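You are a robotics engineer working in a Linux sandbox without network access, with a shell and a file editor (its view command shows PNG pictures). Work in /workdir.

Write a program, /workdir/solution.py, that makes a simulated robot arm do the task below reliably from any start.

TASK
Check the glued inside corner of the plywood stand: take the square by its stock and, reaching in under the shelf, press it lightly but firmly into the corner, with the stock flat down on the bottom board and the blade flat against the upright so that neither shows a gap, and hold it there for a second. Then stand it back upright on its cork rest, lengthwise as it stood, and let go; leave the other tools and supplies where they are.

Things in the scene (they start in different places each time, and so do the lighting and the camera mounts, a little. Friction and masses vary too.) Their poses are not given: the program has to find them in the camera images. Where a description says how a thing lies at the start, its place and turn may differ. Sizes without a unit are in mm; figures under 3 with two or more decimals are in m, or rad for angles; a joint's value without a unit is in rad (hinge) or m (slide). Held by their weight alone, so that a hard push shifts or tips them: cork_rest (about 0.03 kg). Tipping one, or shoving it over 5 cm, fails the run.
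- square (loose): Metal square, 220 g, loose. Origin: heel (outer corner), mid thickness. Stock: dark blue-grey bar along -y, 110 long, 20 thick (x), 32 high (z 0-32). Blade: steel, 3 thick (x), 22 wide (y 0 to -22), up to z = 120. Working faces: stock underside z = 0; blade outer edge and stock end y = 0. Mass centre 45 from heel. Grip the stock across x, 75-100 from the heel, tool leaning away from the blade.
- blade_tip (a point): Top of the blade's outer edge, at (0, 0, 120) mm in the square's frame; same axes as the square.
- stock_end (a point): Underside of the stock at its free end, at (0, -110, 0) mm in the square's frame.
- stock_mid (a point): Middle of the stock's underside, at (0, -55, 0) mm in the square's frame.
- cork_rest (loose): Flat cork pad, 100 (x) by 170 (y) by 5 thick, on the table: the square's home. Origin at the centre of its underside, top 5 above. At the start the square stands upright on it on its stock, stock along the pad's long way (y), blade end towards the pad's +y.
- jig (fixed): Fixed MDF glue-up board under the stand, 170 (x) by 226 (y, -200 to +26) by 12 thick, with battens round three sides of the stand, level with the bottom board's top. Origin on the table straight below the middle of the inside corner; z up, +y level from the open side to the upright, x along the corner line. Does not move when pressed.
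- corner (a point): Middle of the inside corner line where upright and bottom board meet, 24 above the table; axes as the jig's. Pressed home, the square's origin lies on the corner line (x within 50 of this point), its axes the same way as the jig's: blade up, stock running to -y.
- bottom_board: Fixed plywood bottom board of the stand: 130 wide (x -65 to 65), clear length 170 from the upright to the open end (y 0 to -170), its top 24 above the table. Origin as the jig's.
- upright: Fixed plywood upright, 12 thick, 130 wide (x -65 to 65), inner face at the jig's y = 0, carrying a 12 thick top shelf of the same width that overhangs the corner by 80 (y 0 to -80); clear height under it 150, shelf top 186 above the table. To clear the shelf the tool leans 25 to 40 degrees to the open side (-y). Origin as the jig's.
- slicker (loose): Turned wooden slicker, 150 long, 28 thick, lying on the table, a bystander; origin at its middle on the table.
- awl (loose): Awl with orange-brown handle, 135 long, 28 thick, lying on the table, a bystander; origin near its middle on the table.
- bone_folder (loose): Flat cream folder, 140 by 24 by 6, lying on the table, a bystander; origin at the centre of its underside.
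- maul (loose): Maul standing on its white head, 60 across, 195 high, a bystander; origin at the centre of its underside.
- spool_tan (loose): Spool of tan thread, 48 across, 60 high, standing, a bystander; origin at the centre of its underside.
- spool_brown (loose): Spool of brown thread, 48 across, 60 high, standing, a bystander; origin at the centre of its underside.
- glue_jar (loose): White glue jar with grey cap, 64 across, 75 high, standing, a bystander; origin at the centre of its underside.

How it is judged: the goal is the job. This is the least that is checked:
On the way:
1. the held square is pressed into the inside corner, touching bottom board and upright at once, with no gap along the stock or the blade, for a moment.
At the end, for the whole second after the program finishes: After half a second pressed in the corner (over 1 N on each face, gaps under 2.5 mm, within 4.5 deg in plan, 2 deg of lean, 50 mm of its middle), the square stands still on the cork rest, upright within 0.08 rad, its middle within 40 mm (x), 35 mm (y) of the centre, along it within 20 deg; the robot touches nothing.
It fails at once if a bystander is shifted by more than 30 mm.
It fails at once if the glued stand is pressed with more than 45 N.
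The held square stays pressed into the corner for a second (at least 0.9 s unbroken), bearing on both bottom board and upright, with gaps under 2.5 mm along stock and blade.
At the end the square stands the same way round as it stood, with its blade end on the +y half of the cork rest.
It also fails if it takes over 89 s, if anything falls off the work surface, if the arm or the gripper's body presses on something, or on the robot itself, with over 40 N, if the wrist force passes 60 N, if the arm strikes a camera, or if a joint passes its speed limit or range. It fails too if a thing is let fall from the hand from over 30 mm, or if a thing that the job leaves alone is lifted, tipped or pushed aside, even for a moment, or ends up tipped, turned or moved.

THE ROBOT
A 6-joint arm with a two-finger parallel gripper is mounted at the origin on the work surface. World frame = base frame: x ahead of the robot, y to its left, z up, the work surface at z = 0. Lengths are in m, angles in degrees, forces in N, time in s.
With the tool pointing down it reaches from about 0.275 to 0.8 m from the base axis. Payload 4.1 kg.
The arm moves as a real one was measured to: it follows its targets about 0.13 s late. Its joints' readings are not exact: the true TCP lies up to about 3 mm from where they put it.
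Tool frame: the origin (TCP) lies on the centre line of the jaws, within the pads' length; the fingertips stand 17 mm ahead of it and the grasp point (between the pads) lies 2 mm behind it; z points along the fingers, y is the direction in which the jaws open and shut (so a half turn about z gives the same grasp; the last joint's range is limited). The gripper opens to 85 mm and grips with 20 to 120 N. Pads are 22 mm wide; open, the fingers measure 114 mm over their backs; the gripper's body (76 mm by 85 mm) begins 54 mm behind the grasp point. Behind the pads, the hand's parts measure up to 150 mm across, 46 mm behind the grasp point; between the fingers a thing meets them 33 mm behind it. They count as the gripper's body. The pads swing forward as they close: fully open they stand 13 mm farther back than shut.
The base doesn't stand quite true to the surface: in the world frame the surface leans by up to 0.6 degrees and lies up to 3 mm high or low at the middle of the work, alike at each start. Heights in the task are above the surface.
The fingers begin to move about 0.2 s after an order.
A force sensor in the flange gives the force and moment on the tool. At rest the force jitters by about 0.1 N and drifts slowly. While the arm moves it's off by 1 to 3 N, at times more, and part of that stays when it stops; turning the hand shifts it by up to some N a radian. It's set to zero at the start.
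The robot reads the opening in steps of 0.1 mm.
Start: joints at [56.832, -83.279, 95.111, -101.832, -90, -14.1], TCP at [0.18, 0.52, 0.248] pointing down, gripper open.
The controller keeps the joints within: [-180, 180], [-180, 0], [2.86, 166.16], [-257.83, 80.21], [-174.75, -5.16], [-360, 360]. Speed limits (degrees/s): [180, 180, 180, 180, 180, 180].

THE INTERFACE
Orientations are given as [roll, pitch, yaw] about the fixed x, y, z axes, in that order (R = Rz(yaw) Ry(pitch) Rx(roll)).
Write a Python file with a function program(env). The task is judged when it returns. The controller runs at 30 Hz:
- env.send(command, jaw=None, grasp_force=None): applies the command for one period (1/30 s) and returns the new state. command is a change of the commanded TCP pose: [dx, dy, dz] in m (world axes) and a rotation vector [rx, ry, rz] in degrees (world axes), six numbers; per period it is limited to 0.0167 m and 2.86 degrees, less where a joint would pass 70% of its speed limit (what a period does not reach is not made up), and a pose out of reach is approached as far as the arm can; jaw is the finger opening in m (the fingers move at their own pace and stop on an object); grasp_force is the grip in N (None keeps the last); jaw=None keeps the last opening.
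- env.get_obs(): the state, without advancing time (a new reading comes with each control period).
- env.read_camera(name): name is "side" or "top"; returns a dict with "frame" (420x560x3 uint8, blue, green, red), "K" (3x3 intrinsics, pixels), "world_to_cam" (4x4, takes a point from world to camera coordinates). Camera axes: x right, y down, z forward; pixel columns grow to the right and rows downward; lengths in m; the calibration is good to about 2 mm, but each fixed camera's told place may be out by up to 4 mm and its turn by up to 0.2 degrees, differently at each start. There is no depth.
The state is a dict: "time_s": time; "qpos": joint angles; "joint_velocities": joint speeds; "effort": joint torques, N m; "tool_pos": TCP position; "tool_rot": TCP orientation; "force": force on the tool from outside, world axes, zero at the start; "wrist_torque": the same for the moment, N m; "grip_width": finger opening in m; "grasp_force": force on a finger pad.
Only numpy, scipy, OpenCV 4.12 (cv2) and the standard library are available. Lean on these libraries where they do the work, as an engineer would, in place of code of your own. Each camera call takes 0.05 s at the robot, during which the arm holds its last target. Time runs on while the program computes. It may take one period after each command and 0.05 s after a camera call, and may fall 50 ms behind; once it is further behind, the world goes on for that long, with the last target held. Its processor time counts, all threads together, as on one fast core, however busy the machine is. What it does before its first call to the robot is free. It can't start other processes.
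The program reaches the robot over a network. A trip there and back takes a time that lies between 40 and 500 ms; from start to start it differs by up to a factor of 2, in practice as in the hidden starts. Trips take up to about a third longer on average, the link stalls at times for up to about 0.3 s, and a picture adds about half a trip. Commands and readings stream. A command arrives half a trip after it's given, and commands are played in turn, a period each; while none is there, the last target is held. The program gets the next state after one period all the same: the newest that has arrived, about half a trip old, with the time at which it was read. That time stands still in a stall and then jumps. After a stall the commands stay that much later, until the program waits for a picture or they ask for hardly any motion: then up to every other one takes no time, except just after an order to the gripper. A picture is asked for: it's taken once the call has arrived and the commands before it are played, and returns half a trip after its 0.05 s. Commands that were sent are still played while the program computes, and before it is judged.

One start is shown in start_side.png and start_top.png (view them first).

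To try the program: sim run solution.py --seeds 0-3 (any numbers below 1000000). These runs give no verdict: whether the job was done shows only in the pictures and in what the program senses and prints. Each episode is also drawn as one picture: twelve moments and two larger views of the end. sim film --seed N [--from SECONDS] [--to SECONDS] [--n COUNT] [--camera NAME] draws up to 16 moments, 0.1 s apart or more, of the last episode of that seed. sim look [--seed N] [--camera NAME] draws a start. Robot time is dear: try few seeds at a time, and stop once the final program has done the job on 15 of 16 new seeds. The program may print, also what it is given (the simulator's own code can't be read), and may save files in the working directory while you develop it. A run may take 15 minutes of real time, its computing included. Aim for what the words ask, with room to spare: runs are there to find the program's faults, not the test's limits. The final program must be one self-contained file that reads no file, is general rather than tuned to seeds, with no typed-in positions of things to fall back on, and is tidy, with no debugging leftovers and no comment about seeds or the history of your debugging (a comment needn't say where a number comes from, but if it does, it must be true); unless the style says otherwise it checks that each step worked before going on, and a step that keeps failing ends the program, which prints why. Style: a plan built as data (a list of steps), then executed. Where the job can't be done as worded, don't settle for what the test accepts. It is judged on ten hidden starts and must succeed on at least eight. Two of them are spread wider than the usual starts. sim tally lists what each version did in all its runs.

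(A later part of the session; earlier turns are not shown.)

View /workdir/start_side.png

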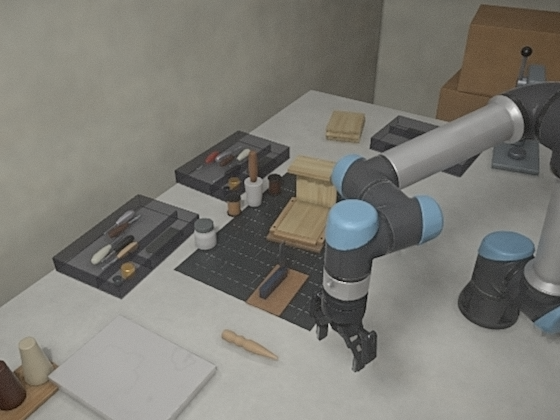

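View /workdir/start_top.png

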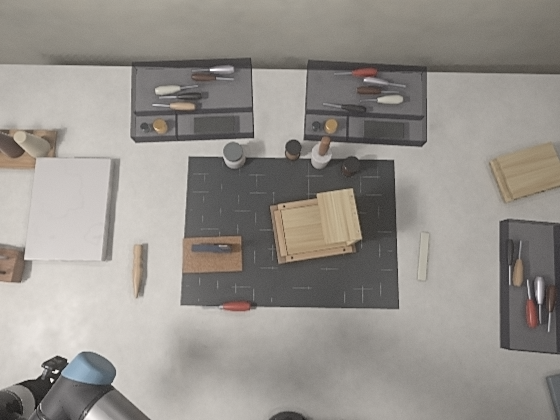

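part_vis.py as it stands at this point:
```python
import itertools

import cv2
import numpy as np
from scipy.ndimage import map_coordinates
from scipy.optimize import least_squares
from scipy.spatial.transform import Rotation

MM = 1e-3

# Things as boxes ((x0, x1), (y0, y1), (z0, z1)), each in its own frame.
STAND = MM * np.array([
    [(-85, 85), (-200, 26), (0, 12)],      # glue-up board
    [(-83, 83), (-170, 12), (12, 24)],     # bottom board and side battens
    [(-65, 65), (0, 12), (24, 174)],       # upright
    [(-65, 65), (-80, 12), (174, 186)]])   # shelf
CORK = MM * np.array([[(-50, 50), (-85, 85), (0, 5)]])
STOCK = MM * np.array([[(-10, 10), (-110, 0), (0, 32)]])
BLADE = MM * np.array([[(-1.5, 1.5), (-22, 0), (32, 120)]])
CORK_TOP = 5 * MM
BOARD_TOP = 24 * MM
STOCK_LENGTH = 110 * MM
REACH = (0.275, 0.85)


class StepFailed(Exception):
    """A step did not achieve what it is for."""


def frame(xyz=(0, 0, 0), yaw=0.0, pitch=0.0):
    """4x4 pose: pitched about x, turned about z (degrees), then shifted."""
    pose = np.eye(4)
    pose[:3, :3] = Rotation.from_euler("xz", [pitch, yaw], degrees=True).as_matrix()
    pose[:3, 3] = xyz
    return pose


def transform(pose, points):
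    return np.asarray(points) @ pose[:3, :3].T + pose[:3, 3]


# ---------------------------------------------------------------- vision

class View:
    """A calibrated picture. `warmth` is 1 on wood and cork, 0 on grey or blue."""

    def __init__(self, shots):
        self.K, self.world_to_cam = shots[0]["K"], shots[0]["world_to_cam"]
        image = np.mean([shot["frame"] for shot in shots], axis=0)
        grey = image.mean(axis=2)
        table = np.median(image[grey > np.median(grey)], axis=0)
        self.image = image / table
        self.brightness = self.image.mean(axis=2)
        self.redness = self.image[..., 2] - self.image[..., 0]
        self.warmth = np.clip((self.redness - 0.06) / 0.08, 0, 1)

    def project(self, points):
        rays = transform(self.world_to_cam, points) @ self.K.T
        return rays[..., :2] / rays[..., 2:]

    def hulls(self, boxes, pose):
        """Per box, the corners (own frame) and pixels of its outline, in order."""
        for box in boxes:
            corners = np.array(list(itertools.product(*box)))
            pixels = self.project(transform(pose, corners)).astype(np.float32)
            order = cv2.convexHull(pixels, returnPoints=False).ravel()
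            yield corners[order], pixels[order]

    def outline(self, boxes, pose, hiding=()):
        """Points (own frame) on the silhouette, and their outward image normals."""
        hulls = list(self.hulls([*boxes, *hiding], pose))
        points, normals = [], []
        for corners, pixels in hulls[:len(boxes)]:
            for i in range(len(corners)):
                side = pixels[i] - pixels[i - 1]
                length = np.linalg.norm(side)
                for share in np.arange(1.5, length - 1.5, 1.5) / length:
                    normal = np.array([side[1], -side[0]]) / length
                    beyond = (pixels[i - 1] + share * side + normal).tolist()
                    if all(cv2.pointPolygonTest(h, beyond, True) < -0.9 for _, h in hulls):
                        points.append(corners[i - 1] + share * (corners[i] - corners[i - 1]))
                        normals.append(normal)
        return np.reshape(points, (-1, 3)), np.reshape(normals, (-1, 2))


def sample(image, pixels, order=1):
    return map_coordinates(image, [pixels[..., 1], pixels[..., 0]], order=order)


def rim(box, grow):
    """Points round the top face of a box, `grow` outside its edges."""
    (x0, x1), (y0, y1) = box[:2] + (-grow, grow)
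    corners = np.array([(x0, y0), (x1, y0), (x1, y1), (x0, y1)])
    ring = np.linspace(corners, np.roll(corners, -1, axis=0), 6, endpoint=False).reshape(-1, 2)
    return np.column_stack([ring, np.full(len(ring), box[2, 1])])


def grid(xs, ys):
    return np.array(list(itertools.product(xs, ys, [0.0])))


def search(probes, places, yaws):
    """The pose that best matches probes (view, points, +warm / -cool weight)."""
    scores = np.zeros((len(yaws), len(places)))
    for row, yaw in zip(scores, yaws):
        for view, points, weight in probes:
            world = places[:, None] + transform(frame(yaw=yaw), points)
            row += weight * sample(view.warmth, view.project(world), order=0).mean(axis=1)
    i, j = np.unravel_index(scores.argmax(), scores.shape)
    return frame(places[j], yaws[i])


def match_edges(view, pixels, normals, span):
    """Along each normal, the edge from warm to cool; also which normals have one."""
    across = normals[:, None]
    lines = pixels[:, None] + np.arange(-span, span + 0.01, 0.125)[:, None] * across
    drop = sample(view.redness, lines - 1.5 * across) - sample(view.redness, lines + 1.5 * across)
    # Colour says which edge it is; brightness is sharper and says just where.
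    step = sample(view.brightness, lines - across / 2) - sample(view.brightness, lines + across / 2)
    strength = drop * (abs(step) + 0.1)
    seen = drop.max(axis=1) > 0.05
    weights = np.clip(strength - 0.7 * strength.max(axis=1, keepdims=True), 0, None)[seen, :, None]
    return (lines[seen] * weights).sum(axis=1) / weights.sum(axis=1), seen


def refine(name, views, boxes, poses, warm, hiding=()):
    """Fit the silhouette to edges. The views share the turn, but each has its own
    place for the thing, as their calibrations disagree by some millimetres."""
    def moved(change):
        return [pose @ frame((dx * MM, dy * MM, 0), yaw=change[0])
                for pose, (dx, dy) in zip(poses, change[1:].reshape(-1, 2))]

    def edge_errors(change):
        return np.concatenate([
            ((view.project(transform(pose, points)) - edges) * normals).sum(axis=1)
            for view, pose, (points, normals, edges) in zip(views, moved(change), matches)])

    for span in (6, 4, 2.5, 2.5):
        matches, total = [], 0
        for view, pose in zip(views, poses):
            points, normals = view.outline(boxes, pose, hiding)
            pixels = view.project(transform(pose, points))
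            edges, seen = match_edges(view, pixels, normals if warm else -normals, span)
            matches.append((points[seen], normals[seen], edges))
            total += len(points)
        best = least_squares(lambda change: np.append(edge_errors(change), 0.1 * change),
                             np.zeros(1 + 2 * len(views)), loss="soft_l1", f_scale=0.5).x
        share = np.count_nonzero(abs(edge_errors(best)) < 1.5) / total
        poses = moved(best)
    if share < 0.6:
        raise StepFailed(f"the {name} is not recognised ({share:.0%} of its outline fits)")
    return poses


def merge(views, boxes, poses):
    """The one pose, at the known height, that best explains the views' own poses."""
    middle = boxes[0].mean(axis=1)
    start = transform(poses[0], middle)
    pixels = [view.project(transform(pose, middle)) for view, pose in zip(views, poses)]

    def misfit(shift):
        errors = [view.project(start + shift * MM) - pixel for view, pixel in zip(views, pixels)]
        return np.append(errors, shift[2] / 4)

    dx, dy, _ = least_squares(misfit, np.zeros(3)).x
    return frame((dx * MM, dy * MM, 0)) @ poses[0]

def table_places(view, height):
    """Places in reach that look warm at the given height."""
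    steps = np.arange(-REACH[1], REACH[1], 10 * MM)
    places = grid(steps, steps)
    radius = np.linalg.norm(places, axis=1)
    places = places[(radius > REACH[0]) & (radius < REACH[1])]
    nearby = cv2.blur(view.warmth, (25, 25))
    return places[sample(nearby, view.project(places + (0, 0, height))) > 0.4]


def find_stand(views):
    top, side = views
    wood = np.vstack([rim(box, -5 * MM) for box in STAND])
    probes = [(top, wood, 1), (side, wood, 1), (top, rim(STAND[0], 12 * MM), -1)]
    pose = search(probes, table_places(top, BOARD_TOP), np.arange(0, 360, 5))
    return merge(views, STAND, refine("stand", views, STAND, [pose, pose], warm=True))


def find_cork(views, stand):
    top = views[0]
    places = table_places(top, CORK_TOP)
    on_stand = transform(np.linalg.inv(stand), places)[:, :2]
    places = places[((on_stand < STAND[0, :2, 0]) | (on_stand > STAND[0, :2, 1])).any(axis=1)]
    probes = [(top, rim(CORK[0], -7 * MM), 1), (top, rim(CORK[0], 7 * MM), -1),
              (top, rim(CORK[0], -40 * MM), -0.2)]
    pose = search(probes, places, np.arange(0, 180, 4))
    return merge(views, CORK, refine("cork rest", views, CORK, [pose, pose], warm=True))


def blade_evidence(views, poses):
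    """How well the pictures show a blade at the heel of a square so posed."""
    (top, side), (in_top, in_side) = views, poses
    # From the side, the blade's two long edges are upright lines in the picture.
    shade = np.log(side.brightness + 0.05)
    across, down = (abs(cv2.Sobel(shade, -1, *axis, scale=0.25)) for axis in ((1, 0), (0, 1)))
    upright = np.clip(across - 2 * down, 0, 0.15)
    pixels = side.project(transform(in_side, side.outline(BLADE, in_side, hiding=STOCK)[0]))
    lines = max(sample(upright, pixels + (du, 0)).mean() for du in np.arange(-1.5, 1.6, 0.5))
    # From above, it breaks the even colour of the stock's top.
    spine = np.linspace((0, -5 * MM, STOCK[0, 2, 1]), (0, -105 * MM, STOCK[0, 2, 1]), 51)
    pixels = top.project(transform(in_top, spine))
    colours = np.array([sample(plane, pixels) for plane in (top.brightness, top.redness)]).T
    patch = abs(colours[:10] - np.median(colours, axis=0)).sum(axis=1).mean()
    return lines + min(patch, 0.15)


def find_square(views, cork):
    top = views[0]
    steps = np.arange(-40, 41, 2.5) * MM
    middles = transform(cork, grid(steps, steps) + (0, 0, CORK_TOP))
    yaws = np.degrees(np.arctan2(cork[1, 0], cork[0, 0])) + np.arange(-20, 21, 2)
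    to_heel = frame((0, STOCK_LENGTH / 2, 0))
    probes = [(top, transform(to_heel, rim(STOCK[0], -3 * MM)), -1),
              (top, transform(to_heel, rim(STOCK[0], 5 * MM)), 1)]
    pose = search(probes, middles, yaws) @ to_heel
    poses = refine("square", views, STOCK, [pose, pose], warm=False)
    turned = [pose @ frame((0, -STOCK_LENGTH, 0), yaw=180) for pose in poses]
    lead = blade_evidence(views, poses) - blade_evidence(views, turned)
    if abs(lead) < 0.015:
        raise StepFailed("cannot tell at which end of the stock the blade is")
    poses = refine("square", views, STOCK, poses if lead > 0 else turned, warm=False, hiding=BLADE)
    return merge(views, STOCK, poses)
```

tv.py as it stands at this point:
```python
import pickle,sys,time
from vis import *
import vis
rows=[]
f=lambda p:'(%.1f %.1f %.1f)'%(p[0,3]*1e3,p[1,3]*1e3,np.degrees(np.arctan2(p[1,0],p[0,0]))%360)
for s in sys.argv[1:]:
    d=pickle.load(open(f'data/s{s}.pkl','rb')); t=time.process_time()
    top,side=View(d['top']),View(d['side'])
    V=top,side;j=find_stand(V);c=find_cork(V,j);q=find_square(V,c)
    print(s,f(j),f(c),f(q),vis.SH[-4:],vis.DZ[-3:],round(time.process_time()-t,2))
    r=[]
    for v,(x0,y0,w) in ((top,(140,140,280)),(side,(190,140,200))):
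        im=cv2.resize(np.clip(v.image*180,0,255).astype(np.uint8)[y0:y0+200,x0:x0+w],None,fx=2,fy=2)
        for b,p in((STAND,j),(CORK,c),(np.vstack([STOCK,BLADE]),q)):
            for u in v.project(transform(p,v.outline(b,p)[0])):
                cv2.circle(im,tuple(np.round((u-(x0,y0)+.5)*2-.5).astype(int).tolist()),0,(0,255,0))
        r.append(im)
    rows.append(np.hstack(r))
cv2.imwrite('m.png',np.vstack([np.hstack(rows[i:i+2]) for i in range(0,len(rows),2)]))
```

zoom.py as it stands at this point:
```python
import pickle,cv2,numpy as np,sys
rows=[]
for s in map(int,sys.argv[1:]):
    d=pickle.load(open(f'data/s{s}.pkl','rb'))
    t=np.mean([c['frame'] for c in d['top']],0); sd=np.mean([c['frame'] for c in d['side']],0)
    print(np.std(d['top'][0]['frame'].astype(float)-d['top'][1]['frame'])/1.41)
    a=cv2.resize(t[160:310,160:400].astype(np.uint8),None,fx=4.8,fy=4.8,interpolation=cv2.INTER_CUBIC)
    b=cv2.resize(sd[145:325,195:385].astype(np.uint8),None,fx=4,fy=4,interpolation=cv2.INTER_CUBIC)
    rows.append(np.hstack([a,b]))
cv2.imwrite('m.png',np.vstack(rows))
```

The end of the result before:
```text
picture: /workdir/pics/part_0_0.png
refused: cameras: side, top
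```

```bash
cd /workdir; cat > kin.py <<'E'
import numpy as np
from scipy.spatial.transform import Rotation as R
d=[.1625,0,0,.1333,.0997,.0996];a=[0,-.425,-.3922,0,0,0];al=[90,0,0,90,-90,0]
def fk(q):
    T=np.diag([-1.,-1,1,1])
    for i in range(6):
        A=np.eye(4);t=np.radians(q[i]);A[:3,:3]=R.from_euler('xz',[al[i],q[i]],degrees=True).as_matrix();A[:3,3]=(a[i]*np.cos(t),a[i]*np.sin(t),d[i]);T=T@A
    return T
def stretch(p,z,L):
    w=p-z*(L+.0996); r=np.hypot(*w[:2]); th=np.arctan2(w[1],w[0])-np.arcsin(.1333/r)
    n=np.array([-np.sin(th),np.cos(th),0]); e=np.cross(z,n); e/=np.linalg.norm(e)
    return np.linalg.norm(w-.0997*e-.1333*n-(0,0,.1625))
if __name__=='__main__':
    import pickle
    S=pickle.load(open('data/sr279589.pkl','rb'))['states']
    for s in S[::300]:
        T=fk(s['qpos']); o=T[:3,:3].T@(s['tool_pos']-T[:3,3]); print(o.round(4),s['qpos'].round(),stretch(s['tool_pos'],T[:3,2],o[2]).round(3),np.sqrt(.425**2+.3922**2+2*.425*.3922*np.cos(np.radians(s['qpos'][2]))).round(3))
    for x,y,yaw in((.62,.33,180),(.62,.33,158),(.65,.35,180),(.65,.35,150),(.72,.1,150)):
      for lean in(26,30):
        b=-R.from_euler('z',yaw,degrees=True).apply((0,1,0)); z=-b*np.sin(np.radians(lean))-(0,0,np.cos(np.radians(lean)))
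        print(x,y,yaw,lean,[round(float(stretch(np.array((x,y,.028+h))+.03*b,z,o[2])),3) for h in(0,.02,.05,.09)])
E
python3 kin.py; time (for s in $(seq 100 135); do sim look --seed $s --camera top; done > looks.txt); python3 -c "
import cv2,numpy as np
I=[cv2.imread(l.split()[-1])[100:340,125:445].copy() for l in open('looks.txt')]
for i,m in enumerate(I): cv2.putText(m,str(100+i),(5,230),0,.6,(0,0,255),2)
cv2.imwrite('m.png',np.vstack([np.hstack(I[i:i+6]) for i in range(0,36,6)]))"
```

View /workdir/m.png

```text
[-0.0007 -0.0003  0.1563] [  57.  -83.   95. -102.  -90.  -14.] 0.552 0.552
[-1.00e-04 -3.00e-04  1.56e-01] [  22.  -48.   81. -112. -120.  -69.] 0.623 0.623
[-1.00e-04 -3.00e-04  1.56e-01] [  -2.  -60.   96. -114. -120.  -69.] 0.549 0.549
[ 0.     -0.0003  0.1559] [ -10.  -62.  105. -126. -121.  -79.] 0.501 0.501
[ 0.     -0.0003  0.1559] [ -11.  -62.  105. -128. -122.  -80.] 0.496 0.496
[-1.00e-04 -3.00e-04  1.56e-01] [  22.  -48.   81. -112. -120.  -69.] 0.623 0.623
0.62 0.33 180 26 [0.681, 0.684, 0.691, 0.702]
0.62 0.33 180 30 [0.691, 0.694, 0.701, 0.711]
0.62 0.33 158 26 [0.723, 0.727, 0.734, 0.744]
0.62 0.33 158 30 [0.738, 0.742, 0.748, 0.758]
0.65 0.35 180 26 [0.717, 0.72, 0.727, 0.737]
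0.65 0.35 180 30 [0.727, 0.73, 0.736, 0.746]
0.65 0.35 150 26 [0.771, 0.774, 0.781, 0.791]
0.65 0.35 150 30 [0.787, 0.79, 0.797, 0.807]
0.72 0.1 150 26 [0.726, 0.729, 0.736, 0.746]
0.72 0.1 150 30 [0.738, 0.742, 0.748, 0.758]

real	3m30.238s
user	0m2.210s
sys	0m0.697s
```

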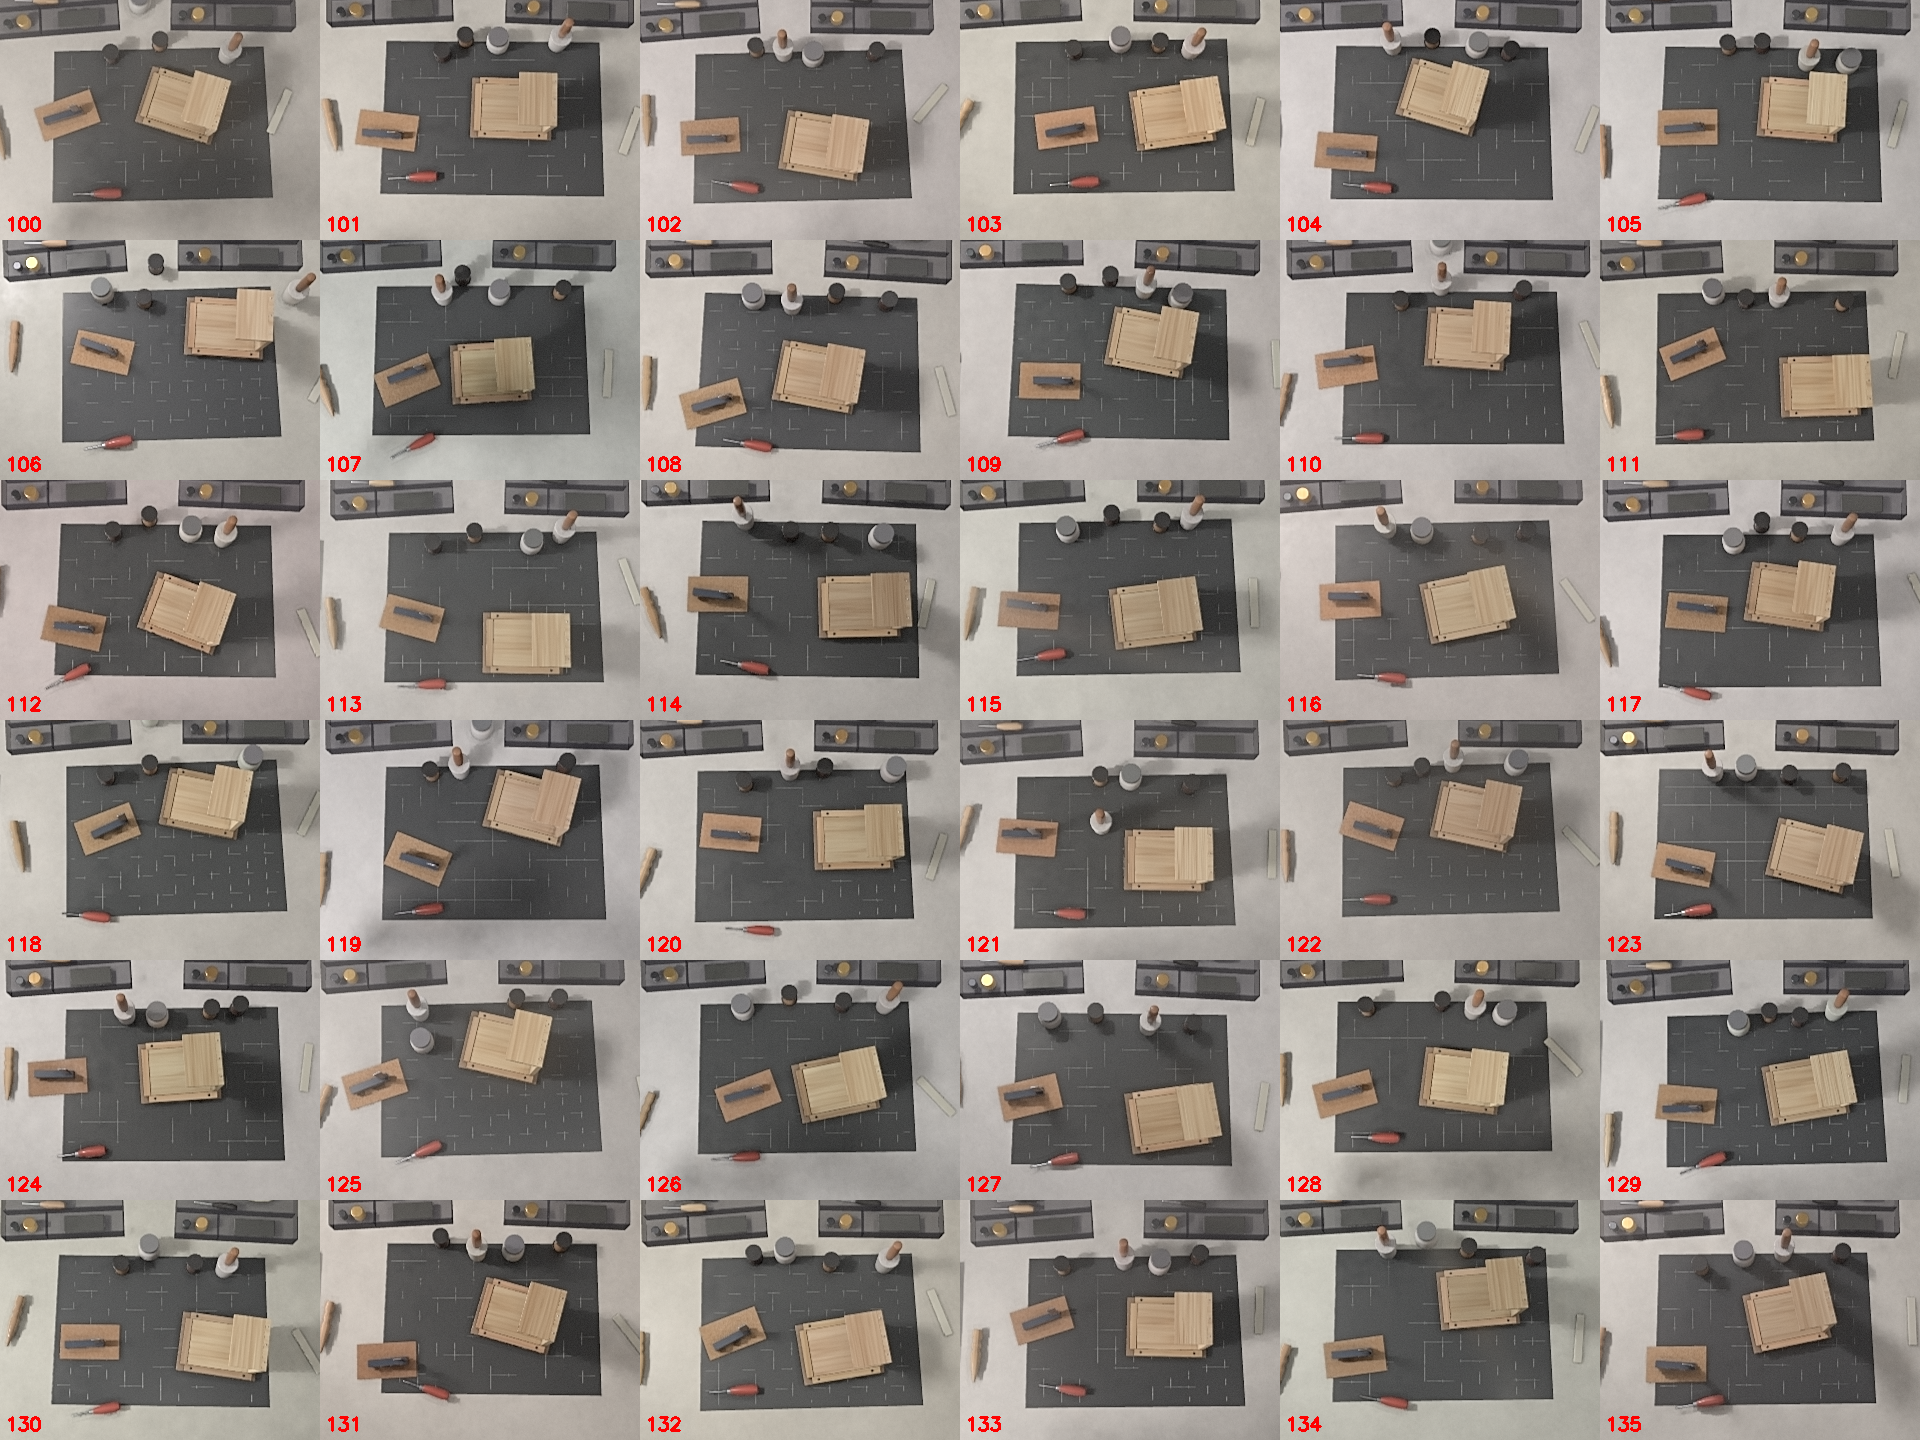

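```bash
cd /workdir; cat > head.txt <<'E'
"""Check the inside corner of a plywood stand with a square, then put the square back.

The stand, the cork rest and the square are found by fitting box models to both
cameras. Heights and the corner itself are then found by touch, and the square is
pressed home under force control. PLAN, at the end of the file, lists the steps.
Lengths are in m, angles in degrees, forces in N, moments in N m.
"""
import itertools
from collections import Counter, deque, namedtuple

import cv2
import numpy as np
from scipy.ndimage import map_coordinates
from scipy.optimize import least_squares
from scipy.spatial.transform import Rotation

MM = 1e-3
PERIOD = 1 / 30
DOWN = np.array([0.0, 0.0, -1.0])

# Things as boxes ((x0, x1), (y0, y1), (z0, z1)), each in its own frame.
STAND = MM * np.array([
    [(-85, 85), (-200, 26), (0, 12)],      # glue-up board
    [(-83, 83), (-170, 12), (12, 24)],     # bottom board and side battens
    [(-65, 65), (0, 12), (24, 174)],       # upright
    [(-65, 65), (-80, 12), (174, 186)]])   # shelf
CORK = MM * np.array([[(-50, 50), (-85, 85), (0, 5)]])
STOCK = MM * np.array([[(-10, 10), (-110, 0), (0, 32)]])
BLADE = MM * np.array([[(-1.5, 1.5), (-22, 0), (32, 120)]])
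CORK_TOP = 5 * MM
BOARD_TOP = 24 * MM
STOCK_LENGTH = 110 * MM
BLADE_HEIGHT = 120 * MM
SEARCH_RADII = (0.275, 0.9)

# The grasp, in the square's frame.
LEAN = 32
GRIP_POINT = MM * np.array([0, -86, 24])
FINGERTIP_CLEARANCE = 7 * MM        # open fingertips above the cork, at the grip point
JAW_OPEN = 50 * MM
JAW_ON_STOCK = (16 * MM, 22 * MM)
GRIP_FORCE = 100
# Plan of those parts of the hand that come lower than the top of the maul.
HAND_PLAN = MM * np.array([[(-70, 70), (-140, -70)], [(-45, 45), (-235, 0)]])

# The route.
WRIST_BEHIND_TCP = 0.256            # the wrist centre; moments are read about this point
WRIST_RADIUS_HIGH = 0.80            # how far out the wrist may be at carrying height
CARRY_HEIGHT = 225 * MM             # underside of the stock: above the maul and the shelf
VIEW_SWING = 32                     # turn of the base that clears both cameras' views
STANDOFF = 14 * MM                  # from the upright, before feeling for it
HOVER = 8 * MM                      # above a surface, before feeling for it
AMPLE_CLEARANCE = 45 * MM
# Ways in under the shelf, best first: heel x, y on coming down; x along the corner.
WAYS_IN = MM * np.array([(0, -100, 0), (50, -100, 0), (-50, -100, 0),
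                         (92, -30, 0), (-92, -30, 0), (92, -30, 28), (-92, -30, -28)])

# Contact.
TOUCH_SPEED = 4 * MM
TOUCH_LEAD = 0.7 * MM               # the target leads the arm by no more: this caps the force
TOUCH_FORCE = 3.0
PRESS_FORCE = 10.0
COLLISION_FORCE = 25.0
FORCE_GAIN = 0.09 * MM              # m/s per N
PITCH_GAIN = 1.5                    # degrees/s per N m


E
cat > tail.txt <<'E'


def find_tall_things(views, stand, cork):
    """Places where both cameras see wood high above the table, as on the maul's handle."""
    places = transform(stand, grid(np.arange(-300, 300, 4) * MM, np.arange(-450, 0, 4) * MM))
    places = places[(plan_distance(places, stand, STAND[0]) > 20 * MM)
                    & (plan_distance(places, cork, CORK[0]) > 20 * MM)]
    columns = places[:, None] + np.linspace((0, 0, 110 * MM), (0, 0, 175 * MM), 6)
    seen = [sample(view.warmth, view.project(columns)).mean(axis=1) > 0.6 for view in views]
    return places[np.all(seen, axis=0)]


def choose_way_in(stand, tall_things):
    """The first of WAYS_IN with ample room for the hand, or else the roomiest."""
    def clearance(way):
        heels = np.linspace((way[0], way[1], 0), (way[2], -STANDOFF, 0), 8)
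        return min(plan_distance(tall_things, stand @ frame(heel), part).min(initial=AMPLE_CLEARANCE)
                   for heel in heels for part in HAND_PLAN)

    way = max(WAYS_IN, key=clearance)
    if clearance(way) <= 0:
        raise StepFailed("something tall blocks every way in under the shelf")
    return way


# ---------------------------------------------------------------- the arm

class Arm:
    """Streams TCP targets to the robot and keeps its newest state."""

    def __init__(self, env):
        self.env = env
        self.state = env.get_obs()
        self.fresh = True  # False while the link is stalled
        self.target = self.pose

    @property
    def time(self):
        return self.state["time_s"]

    @property
    def pose(self):
        pose = frame(self.state["tool_pos"])
        pose[:3, :3] = Rotation.from_euler("xyz", self.state["tool_rot"], degrees=True).as_matrix()
        return pose

    @property
    def wrench(self):
        return np.array([self.state["force"], self.state["wrist_torque"]])

    def send(self, target, jaw=None):
        before = self.time
        self.state = self.env.send(np.concatenate(difference(target, self.target)), jaw, GRIP_FORCE)
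        self.target, self.fresh = target, self.time > before

    def wait(self, seconds):
        end = self.time + seconds
        while self.time < end:
            self.send(self.target)

    def wait_for(self, condition, seconds=1.5):
        end = self.time + seconds
        while not condition() and self.time < end:
            self.send(self.target)
        return condition()

    def mean_wrench(self):
        readings = []
        while len(readings) < 10:
            self.send(self.target)
            if self.fresh:
                readings.append(self.wrench)
        return np.mean(readings, axis=0)

    def arrived(self):
        shift, turn = difference(self.target, self.pose)
        return np.linalg.norm(shift) < 1 * MM and np.linalg.norm(turn) < 0.3

    def move(self, goal, speed):
        """A smooth straight move, checked for collision and arrival."""
        start = self.target
        shift, turn = difference(goal, start)
        seconds = 0.4 + max(np.linalg.norm(shift) / speed, np.linalg.norm(turn) / 35)
        for t in np.linspace(0, 1, round(seconds / PERIOD) + 1)[1:]:
            share = t ** 3 * (10 - 15 * t + 6 * t ** 2)
            pose = frame(start[:3, 3] + share * shift)
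            pose[:3, :3] = Rotation.from_rotvec(share * turn, degrees=True).as_matrix() @ start[:3, :3]
            self.send(pose)
            if np.linalg.norm(self.state["force"]) > COLLISION_FORCE:
                raise StepFailed("the hand ran into something")
        if not self.wait_for(self.arrived):
            self.target = self.pose  # the controller has dropped what it could not reach
            raise StepFailed("the arm did not reach its goal")

    def move_jaws(self, opening, speed=30 * MM):
        start = self.state["grip_width"]
        for jaw in np.linspace(start, opening, round(abs(opening - start) / speed / PERIOD) + 2):
            self.send(self.target, float(jaw))

    def open_jaws(self, speed):
        self.move_jaws(JAW_OPEN, speed)
        if not self.wait_for(lambda: abs(self.state["grip_width"] - JAW_OPEN) < 2 * MM):
            raise StepFailed("the jaws did not open")

    def touch(self, direction, travel, what):
        """Creep along `direction` until contact; returns the wrench read while still free."""
        self.wait(0.15)
        free = self.mean_wrench()
        start, sent = self.pose[:3, 3], 0.0
        deadline = self.time + 3 * travel / TOUCH_SPEED
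        while sent < travel and self.time < deadline:
            if (free - self.wrench)[0] @ direction > TOUCH_FORCE:
                if (free - self.mean_wrench())[0] @ direction > TOUCH_FORCE:
                    return free
            lead = sent - (self.pose[:3, 3] - start) @ direction
            advance = np.clip(TOUCH_LEAD - lead, 0, TOUCH_SPEED * PERIOD)
            self.send(frame(advance * direction) @ self.target)
            sent += advance
        raise StepFailed(f"did not feel the {what}")


# ---------------------------------------------------------------- the job

# The TCP in the square's frame: jaws across the stock, leaning away from the blade.
GRASP = frame(GRIP_POINT, pitch=LEAN) @ frame(yaw=-90, pitch=180)
SQUARE_IN_HAND = np.linalg.inv(GRASP)


def raised(pose, height):
    return frame((0, 0, height)) @ pose


def overhead(pose):
    """The TCP pose at carrying height above `pose`, drawn in if that is out of reach."""
    wrist = transform(pose, (0, 0, -WRIST_BEHIND_TCP))[:2]
    dx, dy = wrist * min(WRIST_RADIUS_HIGH / np.linalg.norm(wrist) - 1, 0)
    return frame((dx, dy, CARRY_HEIGHT + GRIP_POINT[2] - pose[2, 3])) @ pose


class Job:
    """The actions of the plan. Each raises StepFailed unless it has worked."""

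    def __init__(self, env):
        self.env = env
        self.arm = Arm(env)
        self.waypoints = {"aside": frame(yaw=VIEW_SWING) @ self.arm.pose}  # TCP poses
        self.stand = None
        self.holding = False
        self.on_board = self.on_upright = None  # TCP positions at which they were felt

    def look(self):
        return [View([self.env.read_camera(name) for _ in range(2)]) for name in ("top", "side")]

    def survey(self):
        views = self.look()
        self.stand = find_stand(views)
        cork = find_cork(views, self.stand)
        square = find_square(views, cork)
        if cork[:3, 1] @ square[:3, 1] < 0:
            cork = cork @ frame(yaw=180)
        x, y, along = choose_way_in(self.stand, find_tall_things(views, self.stand, cork))
        places = {"pick": square,
                  "entry": self.stand @ frame((x, y, BOARD_TOP + 1.5 * HOVER)),
                  "corner": self.stand @ frame((along, -STANDOFF, BOARD_TOP + HOVER)),
                  "rest": cork @ frame((0, STOCK_LENGTH / 2, CORK_TOP + HOVER))}
        for name, place in places.items():
            self.waypoints[name] = place @ GRASP
        for name in ("pick", "entry", "rest"):
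            self.waypoints[f"high over {name}"] = overhead(self.waypoints[name])
        for name in ("pick", "rest"):
            self.waypoints[f"over {name}"] = raised(self.waypoints[name], 50 * MM)

    def check_grip(self):
        width = self.arm.state["grip_width"]
        if not JAW_ON_STOCK[0] < width < JAW_ON_STOCK[1]:
            raise StepFailed(f"the stock is not in the jaws (opening {width / MM:.1f} mm)")

    def go(self, waypoint, speed):
        self.arm.move(self.waypoints[waypoint], speed)
        if self.holding:
            self.check_grip()

    def open_hand(self, speed):
        self.arm.open_jaws(speed)
        self.holding = False

    def feel_cork(self):
        self.arm.touch(DOWN, 18 * MM, "cork rest")
        self.arm.move(raised(self.arm.pose, FINGERTIP_CLEARANCE), 0.05)

    def grip(self):
        self.arm.move_jaws(JAW_ON_STOCK[0] - 2 * MM)
        self.arm.send(self.arm.target, jaw=0.0)
        self.arm.wait_for(lambda: self.arm.state["grasp_force"] > 0.8 * GRIP_FORCE)
        self.arm.wait(0.2)
        self.check_grip()
        self.holding = True

    def abandon_grip(self):
        self.open_hand(0.05)
        self.go("over pick", 0.1)
        self.go("high over pick", 0.2)

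    def load_on_square(self, free):
        """Contact force in the square's axes, and its pitching moment about the heel."""
        force, moment = self.arm.wrench - free
        square = self.arm.pose @ SQUARE_IN_HAND
        lever = square[:3, 3] - transform(self.arm.pose, (0, 0, -WRIST_BEHIND_TCP))
        return np.append(force @ square[:3, :3], (moment - np.cross(lever, force)) @ square[:3, 0])

    def bear(self, free, down, forward, seconds):
        """Press with these forces, centred on stock and blade, for `seconds` unbroken.

        A face that shows a gap bears on one end only, so the hand pitches until
        the load is near the middle of the faces.
        """
        arm = self.arm
        wanted = np.array([0, -forward, down, (forward * BLADE_HEIGHT - down * STOCK_LENGTH) / 2])
        tolerance = np.array([2.5, 2.0, 2.0, 0.25])
        pivot = SQUARE_IN_HAND @ frame((0, -STOCK_LENGTH / 2, 0))
        errors = deque(maxlen=5)
        steady_since, deadline = arm.time, arm.time + seconds + 8
        while arm.time < deadline:
            target = arm.target
            if arm.fresh:
                errors.append(self.load_on_square(free) - wanted)
                smooth = np.mean(errors, axis=0)
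                if (abs(smooth) > tolerance).any():
                    steady_since = arm.time
                elif arm.time - steady_since >= seconds:
                    return wanted + smooth
                velocity = np.clip(FORCE_GAIN * errors[-1][:3], -2 * MM, 2 * MM)
                pitch_rate = PITCH_GAIN * np.clip(smooth[3] - np.clip(smooth[3], -0.1, 0.1), -0.5, 0.5)
                nudge = frame(velocity * PERIOD, pitch=pitch_rate * PERIOD)
                target = target @ pivot @ nudge @ np.linalg.inv(pivot)
            arm.send(target)
        raise StepFailed("the square does not settle flat under a steady load")

    def seat_stock(self):
        free = self.arm.touch(DOWN, HOVER + 12 * MM, "bottom board")
        self.bear(free, down=PRESS_FORCE, forward=0, seconds=0.5)
        self.on_board = self.arm.pose[:3, 3]
        self.arm.move(raised(self.arm.target, 1.8 * MM), 0.02)

    def feel_upright(self):
        inward = self.stand[:3, 1]
        self.arm.touch(inward, STANDOFF + 14 * MM, "upright")
        self.on_upright = self.arm.pose[:3, 3]
        self.arm.move(frame(-1.8 * MM * inward) @ self.arm.target, 0.02)

    def press_home(self, seconds):
        self.arm.wait(0.4)
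        load = self.bear(self.arm.mean_wrench(), PRESS_FORCE, PRESS_FORCE, seconds)
        self.check_grip()
        here = self.arm.pose[:3, 3]
        short = max((self.on_board - here) @ DOWN, (self.on_upright - here) @ self.stand[:3, 1])
        if short > 1 * MM:
            raise StepFailed(f"the square stopped {short / MM:.1f} mm short of the corner")
        print(f"Held in the corner for {seconds} s: {load[2]:.1f} N down, {-load[1]:.1f} N forward.")

    def back_off(self):
        self.go("corner", 0.04)

    def set_down(self):
        self.arm.touch(DOWN, HOVER + 12 * MM, "cork rest")

    def inspect(self):
        views = self.look()
        cork = find_cork(views, self.stand)
        square = find_square(views, cork)
        middle = transform(np.linalg.inv(cork) @ square, (0, -STOCK_LENGTH / 2, 0))
        off = np.linalg.norm(middle[:2])
        turn = np.linalg.norm(difference(square @ GRASP, self.waypoints["rest"])[1])
        report = f"{off / MM:.1f} mm and {turn:.1f} degrees from the middle of its rest"
        if off > 25 * MM or turn > 10:
            raise StepFailed(f"the square is {report}")
        print(f"The square stands {report}.")


# A failed step is tried again; one with `undo` calls that, then goes back to step `resume`.
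Step = namedtuple("Step", "name action args undo resume", defaults=((), None, None))
TRIES = 3

PLAN = [
    Step("clear the view", Job.go, ("aside", 0.3)),
    Step("find the things", Job.survey),
    Step("set the jaws", Job.open_hand, (0.2,)),
    Step("go over the square", Job.go, ("high over pick", 0.25)),
    Step("come down", Job.go, ("over pick", 0.2)),
    Step("straddle the stock", Job.go, ("pick", 0.07)),
    Step("feel the cork", Job.feel_cork, undo=Job.abandon_grip, resume="clear the view"),
    Step("grip the stock", Job.grip, undo=Job.abandon_grip, resume="clear the view"),
    Step("lift off the rest", Job.go, ("over pick", 0.08)),
    Step("lift high", Job.go, ("high over pick", 0.2)),
    Step("carry to the stand", Job.go, ("high over entry", 0.2)),
    Step("lower past the shelf", Job.go, ("entry", 0.14)),
    Step("reach under the shelf", Job.go, ("corner", 0.08)),
    Step("seat the stock", Job.seat_stock, undo=Job.back_off, resume="seat the stock"),
    Step("feel the upright", Job.feel_upright, undo=Job.back_off, resume="seat the stock"),
    Step("press and hold", Job.press_home, (1.5,), undo=Job.back_off, resume="seat the stock"),
    Step("ease out of the corner", Job.back_off),
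    Step("withdraw", Job.go, ("entry", 0.1)),
    Step("rise past the shelf", Job.go, ("high over entry", 0.18)),
    Step("carry to the rest", Job.go, ("high over rest", 0.2)),
    Step("come down to the rest", Job.go, ("over rest", 0.2)),
    Step("hover over the rest", Job.go, ("rest", 0.08)),
    Step("set the square down", Job.set_down),
    Step("let go", Job.open_hand, (0.03,)),
    Step("rise off the stock", Job.go, ("over rest", 0.1)),
    Step("rise clear", Job.go, ("high over rest", 0.2)),
    Step("move aside", Job.go, ("aside", 0.25)),
    Step("inspect the result", Job.inspect),
]


def program(env):
    job = Job(env)
    names = [step.name for step in PLAN]
    failures = Counter()
    index = 0
    while index < len(PLAN):
        step = PLAN[index]
        try:
            step.action(job, *step.args)
            index += 1
        except StepFailed as why:
            failures[step.name] += 1
            print(f"Step '{step.name}' failed: {why}.")
            if failures[step.name] == TRIES:
                print(f"Stopping: it has failed {TRIES} times.")
                return
            if step.undo:
                try:
                    step.undo(job)
                except StepFailed as why_not:
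                    print(f"Stopping: could not back out, as {why_not}.")
                    return
                index = names.index(step.resume)
    print("Done.")
E
python3 - <<'E'
v=open('part_vis.py').read()
v=v[v.index('class StepFailed'):].rstrip()+'\n'
v=v.replace('''

# ---------------------------------------------------------------- vision''','''

def difference(goal, start):
    """The shift and the rotation vector, in world axes, from one pose to another."""
    turn = Rotation.from_matrix(goal[:3, :3] @ start[:3, :3].T)
    return goal[:3, 3] - start[:3, 3], turn.as_rotvec(degrees=True)


def plan_distance(points, pose, box):
    """Distance of each point from a posed box, seen from above."""
    local = transform(np.linalg.inv(pose), points)[:, :2]
    return np.linalg.norm(local - np.clip(local, box[:2, 0], box[:2, 1]), axis=1)


# ---------------------------------------------------------------- vision''')
a=v.index("    on_stand ="); b=v.index("    probes = [(top, rim(CORK")
v=v[:a]+"    places = places[plan_distance(places, stand, STAND[0]) > 30 * MM]\n"+v[b:]
v=v.replace("REACH[","SEARCH_RADII[").replace("poses[0]\n\ndef table","poses[0]\n\n\ndef table")
v=v.replace('''    scores = np.zeros((len(yaws)''','''    if len(places) == 0:
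        raise StepFailed("nothing of the right colour is in view")
    scores = np.zeros((len(yaws)''')
open('solution.py','w').write(open('head.txt').read()+v+open('tail.txt').read())
E
cat > tv2.py <<'E'
import pickle,sys,glob
from solution import *
np.set_printoptions(precision=3,suppress=True)
f=lambda p:'(%.1f %.1f %.1f)'%(p[0,3]*1e3,p[1,3]*1e3,np.degrees(np.arctan2(p[1,0],p[0,0]))%360)
for s in sys.argv[1:]:
    d=pickle.load(open(f'data/s{s}.pkl','rb')); V=[View(d['top'][:2]),View(d['side'][:2])]
    j=find_stand(V);c=find_cork(V,j);q=find_square(V,c);t=find_tall_things(V,j,c); l=transform(np.linalg.inv(j),t)
    print(s,f(j),f(c),f(q),len(t),(l.min(0)[:2],l.max(0)[:2]) if len(t) else '',choose_way_in(j,t))
E
python3 -c "
from solution import *;print(GRASP.round(3))"; python3 tv2.py 0 1 2 3 4 5 6 7
```

```text
[[ 0.    -1.    -0.     0.   ]
 [-0.848 -0.     0.53  -0.086]
 [-0.53  -0.    -0.848  0.024]
 [ 0.     0.     0.     1.   ]]
0 (523.6 -187.5 160.3) (617.5 232.3 10.2) (628.1 167.2 184.0) 39 (array([-0.14 , -0.438]), array([-0.108, -0.414])) [ 0.  -0.1  0. ]
1 (511.2 -74.8 189.9) (555.0 270.2 176.3) (551.2 226.0 176.8) 111 (array([ 0.072, -0.31 ]), array([ 0.1  , -0.246])) [-0.092 -0.03  -0.028]
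2 (579.5 -140.1 162.5) (499.5 293.8 159.8) (484.0 236.2 154.7) 51 (array([-0.124, -0.358]), array([ 0.188, -0.282])) [ 0.05 -0.1   0.  ]
3 (535.0 -213.1 178.1) (487.9 240.3 164.5) (471.5 197.5 165.7) 28 (array([-0.236, -0.422]), array([-0.208, -0.402])) [ 0.  -0.1  0. ]
4 (537.8 -106.5 162.3) (594.8 228.6 165.2) (571.7 175.6 165.0) 0  [ 0.  -0.1  0. ]
5 (623.3 -143.9 168.6) (437.8 293.8 159.5) (423.2 226.7 155.7) 0  [ 0.  -0.1  0. ]
6 (590.1 -118.5 171.6) (580.9 201.8 172.1) (572.2 156.8 177.4) 52 (array([-0.204, -0.23 ]), array([-0.164, -0.206])) [ 0.  -0.1  0. ]
7 (577.4 -172.8 166.8) (522.0 325.2 15.0) (528.7 271.1 191.8) 48 (array([-0.168, -0.146]), array([-0.132, -0.126])) [ 0.  -0.1  0. ]
```

```bash
cd /workdir; python3 - <<'E'
s=open('solution.py').read()
a=s.index('def find_tall_things'); b=s.index('# ---------------------------------------------------------------- the arm')
s=s[:a]+'''def find_maul(views, stand, cork):
    """Places before the stand, if any, that show a wooden handle above a white head."""
    def column(view, low, high):
        return view.project(places[:, None] + np.linspace((0, 0, low), (0, 0, high), 6))

    side = views[1]
    places = transform(stand, grid(np.arange(-300, 300, 4) * MM, np.arange(-450, 0, 4) * MM))
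    places = places[(plan_distance(places, stand, STAND[0]) > 20 * MM)
                    & (plan_distance(places, cork, CORK[0]) > 20 * MM)]
    handle = [sample(view.warmth, column(view, 110 * MM, 175 * MM)).mean(axis=1) for view in views]
    white = (side.brightness > 0.45) * (1 - side.warmth)
    head = sample(white, column(side, 35 * MM, 65 * MM)).mean(axis=1)
    return places[np.min([*handle, head], axis=0) > 0.55]


def choose_way_in(stand, maul):
    """The first of WAYS_IN with ample room for the hand, or else the roomiest."""
    def clearance(way):
        heels = np.linspace((way[0], way[1], 0), (way[2], -STANDOFF, 0), 8)
        return min(plan_distance(maul, stand @ frame(heel), part).min(initial=AMPLE_CLEARANCE)
                   for heel in heels for part in HAND_PLAN)

    way = max(WAYS_IN, key=clearance)
    if clearance(way) <= 0:
        raise StepFailed("the maul blocks every way in under the shelf")
    return way


'''+s[b:]
s=s.replace("find_tall_things","find_maul")
open('solution.py','w').write(s)
E
sed -i s/find_tall_things/find_maul/ tv2.py; python3 tv2.py 0 1 2 3 4 5 6 7; cat solution.py part_log.py > dev.py; time sim run dev.py --seeds 119,121,125
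```

```text
0 (523.6 -187.5 160.3) (617.5 232.3 10.2) (628.1 167.2 184.0) 41 (array([-0.14 , -0.438]), array([-0.104, -0.414])) [ 0.  -0.1  0. ]
1 (511.2 -74.8 189.9) (555.0 270.2 176.3) (551.2 226.0 176.8) 0  [ 0.  -0.1  0. ]
2 (579.5 -140.1 162.5) (499.5 293.8 159.8) (484.0 236.2 154.7) 49 (array([-0.124, -0.358]), array([-0.084, -0.33 ])) [ 0.05 -0.1   0.  ]
3 (535.0 -213.1 178.1) (487.9 240.3 164.5) (471.5 197.5 165.7) 30 (array([-0.236, -0.422]), array([-0.208, -0.402])) [ 0.  -0.1  0. ]
4 (537.8 -106.5 162.3) (594.8 228.6 165.2) (571.7 175.6 165.0) 0  [ 0.  -0.1  0. ]
5 (623.3 -143.9 168.6) (437.8 293.8 159.5) (423.2 226.7 155.7) 0  [ 0.  -0.1  0. ]
6 (590.1 -118.5 171.6) (580.9 201.8 172.1) (572.2 156.8 177.4) 53 (array([-0.204, -0.23 ]), array([-0.164, -0.206])) [ 0.  -0.1  0. ]
7 (577.4 -172.8 166.8) (522.0 325.2 15.0) (528.7 271.1 191.8) 52 (array([-0.172, -0.146]), array([-0.132, -0.126])) [ 0.  -0.1  0. ]
seed 119: stopped at 0.00 s: the program stopped with an error, or used up its computing time (0.0 s)
  peaks (forces smoothed over 0.04 s; joint_speed as a share of its limit): {'wrist_N': 0.0, 'joint_speed': 0.0}
  printed:
    Traceback (most recent call last):
      File "/workdir/dev.py", line 649, in program
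        try: _program(p)
             ~~~~~~~~^^^
      File "/workdir/dev.py", line 614, in program
        step.action(job, *step.args)
        ~~~~~~~~~~~^^^^^^^^^^^^^^^^^
      File "/workdir/dev.py", line 646, in f
        p.mark(st.name); return st.action(*a)
                                ~~~~~~~~~^^^^
      File "/workdir/dev.py", line 469, in go
        self.arm.move(self.waypoints[waypoint], speed)
        ~~~~~~~~~~~~~^^^^^^^^^^^^^^^^^^^^^^^^^^^^^^^^^
      File "/workdir/dev.py", line 378, in move
        self.send(pose)
        ~~~~~~~~~^^^^^^
      File "/workdir/dev.py", line 343, in send
        self.state = self.env.send(np.concatenate(difference(target, self.target)), jaw, GRIP_FORCE)
                     ~~~~~~~~~~~~~^^^^^^^^^^^^^^^^^^^^^^^^^^^^^^^^^^^^^^^^^^^^^^^^^^^^^^^^^^^^^^^^^^
    TypeError: program.<locals>.P.send() takes 2 positional arguments but 4 were given
    
    During handling of the above exception, another exception occurred:
    
    Traceback (most recent call last):
      File "/workdir/dev.py", line 651, in program
        key='%d'%(abs(L['top'][0]['world_to_cam'][0,3])*1e7)
                      ~~~~~~~~^^^
    IndexError: list index out of range
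seed 121: stopped at 0.00 s: the program stopped with an error, or used up its computing time (0.0 s)
  peaks (forces smoothed over 0.04 s; joint_speed as a share of its limit): {'wrist_N': 0.0, 'joint_speed': 0.0}
  printed:
    Traceback (most recent call last):
      File "/workdir/dev.py", line 649, in program
        try: _program(p)
             ~~~~~~~~^^^
      File "/workdir/dev.py", line 614, in program
        step.action(job, *step.args)
        ~~~~~~~~~~~^^^^^^^^^^^^^^^^^
      File "/workdir/dev.py", line 646, in f
        p.mark(st.name); return st.action(*a)
                                ~~~~~~~~~^^^^
      File "/workdir/dev.py", line 469, in go
        self.arm.move(self.waypoints[waypoint], speed)
        ~~~~~~~~~~~~~^^^^^^^^^^^^^^^^^^^^^^^^^^^^^^^^^
      File "/workdir/dev.py", line 378, in move
        self.send(pose)
        ~~~~~~~~~^^^^^^
      File "/workdir/dev.py", line 343, in send
        self.state = self.env.send(np.concatenate(difference(target, self.target)), jaw, GRIP_FORCE)
                     ~~~~~~~~~~~~~^^^^^^^^^^^^^^^^^^^^^^^^^^^^^^^^^^^^^^^^^^^^^^^^^^^^^^^^^^^^^^^^^^
    TypeError: program.<locals>.P.send() takes 2 positional arguments but 4 were given
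    
    During handling of the above exception, another exception occurred:
    
    Traceback (most recent call last):
      File "/workdir/dev.py", line 651, in program
        key='%d'%(abs(L['top'][0]['world_to_cam'][0,3])*1e7)
                      ~~~~~~~~^^^
    IndexError: list index out of range
seed 125: stopped at 0.00 s: the program stopped with an error, or used up its computing time (0.0 s)
  peaks (forces smoothed over 0.04 s; joint_speed as a share of its limit): {'wrist_N': 0.0, 'joint_speed': 0.0}
  printed:
    Traceback (most recent call last):
      File "/workdir/dev.py", line 649, in program
        try: _program(p)
             ~~~~~~~~^^^
      File "/workdir/dev.py", line 614, in program
        step.action(job, *step.args)
        ~~~~~~~~~~~^^^^^^^^^^^^^^^^^
      File "/workdir/dev.py", line 646, in f
        p.mark(st.name); return st.action(*a)
                                ~~~~~~~~~^^^^
      File "/workdir/dev.py", line 469, in go
        self.arm.move(self.waypoints[waypoint], speed)
        ~~~~~~~~~~~~~^^^^^^^^^^^^^^^^^^^^^^^^^^^^^^^^^
      File "/workdir/dev.py", line 378, in move
        self.send(pose)
        ~~~~~~~~~^^^^^^
      File "/workdir/dev.py", line 343, in send
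        self.state = self.env.send(np.concatenate(difference(target, self.target)), jaw, GRIP_FORCE)
                     ~~~~~~~~~~~~~^^^^^^^^^^^^^^^^^^^^^^^^^^^^^^^^^^^^^^^^^^^^^^^^^^^^^^^^^^^^^^^^^^
    TypeError: program.<locals>.P.send() takes 2 positional arguments but 4 were given
    
    During handling of the above exception, another exception occurred:
    
    Traceback (most recent call last):
      File "/workdir/dev.py", line 651, in program
        key='%d'%(abs(L['top'][0]['world_to_cam'][0,3])*1e7)
                      ~~~~~~~~^^^
    IndexError: list index out of range
3 run

real	0m3.866s
user	0m0.073s
sys	0m0.009s
```

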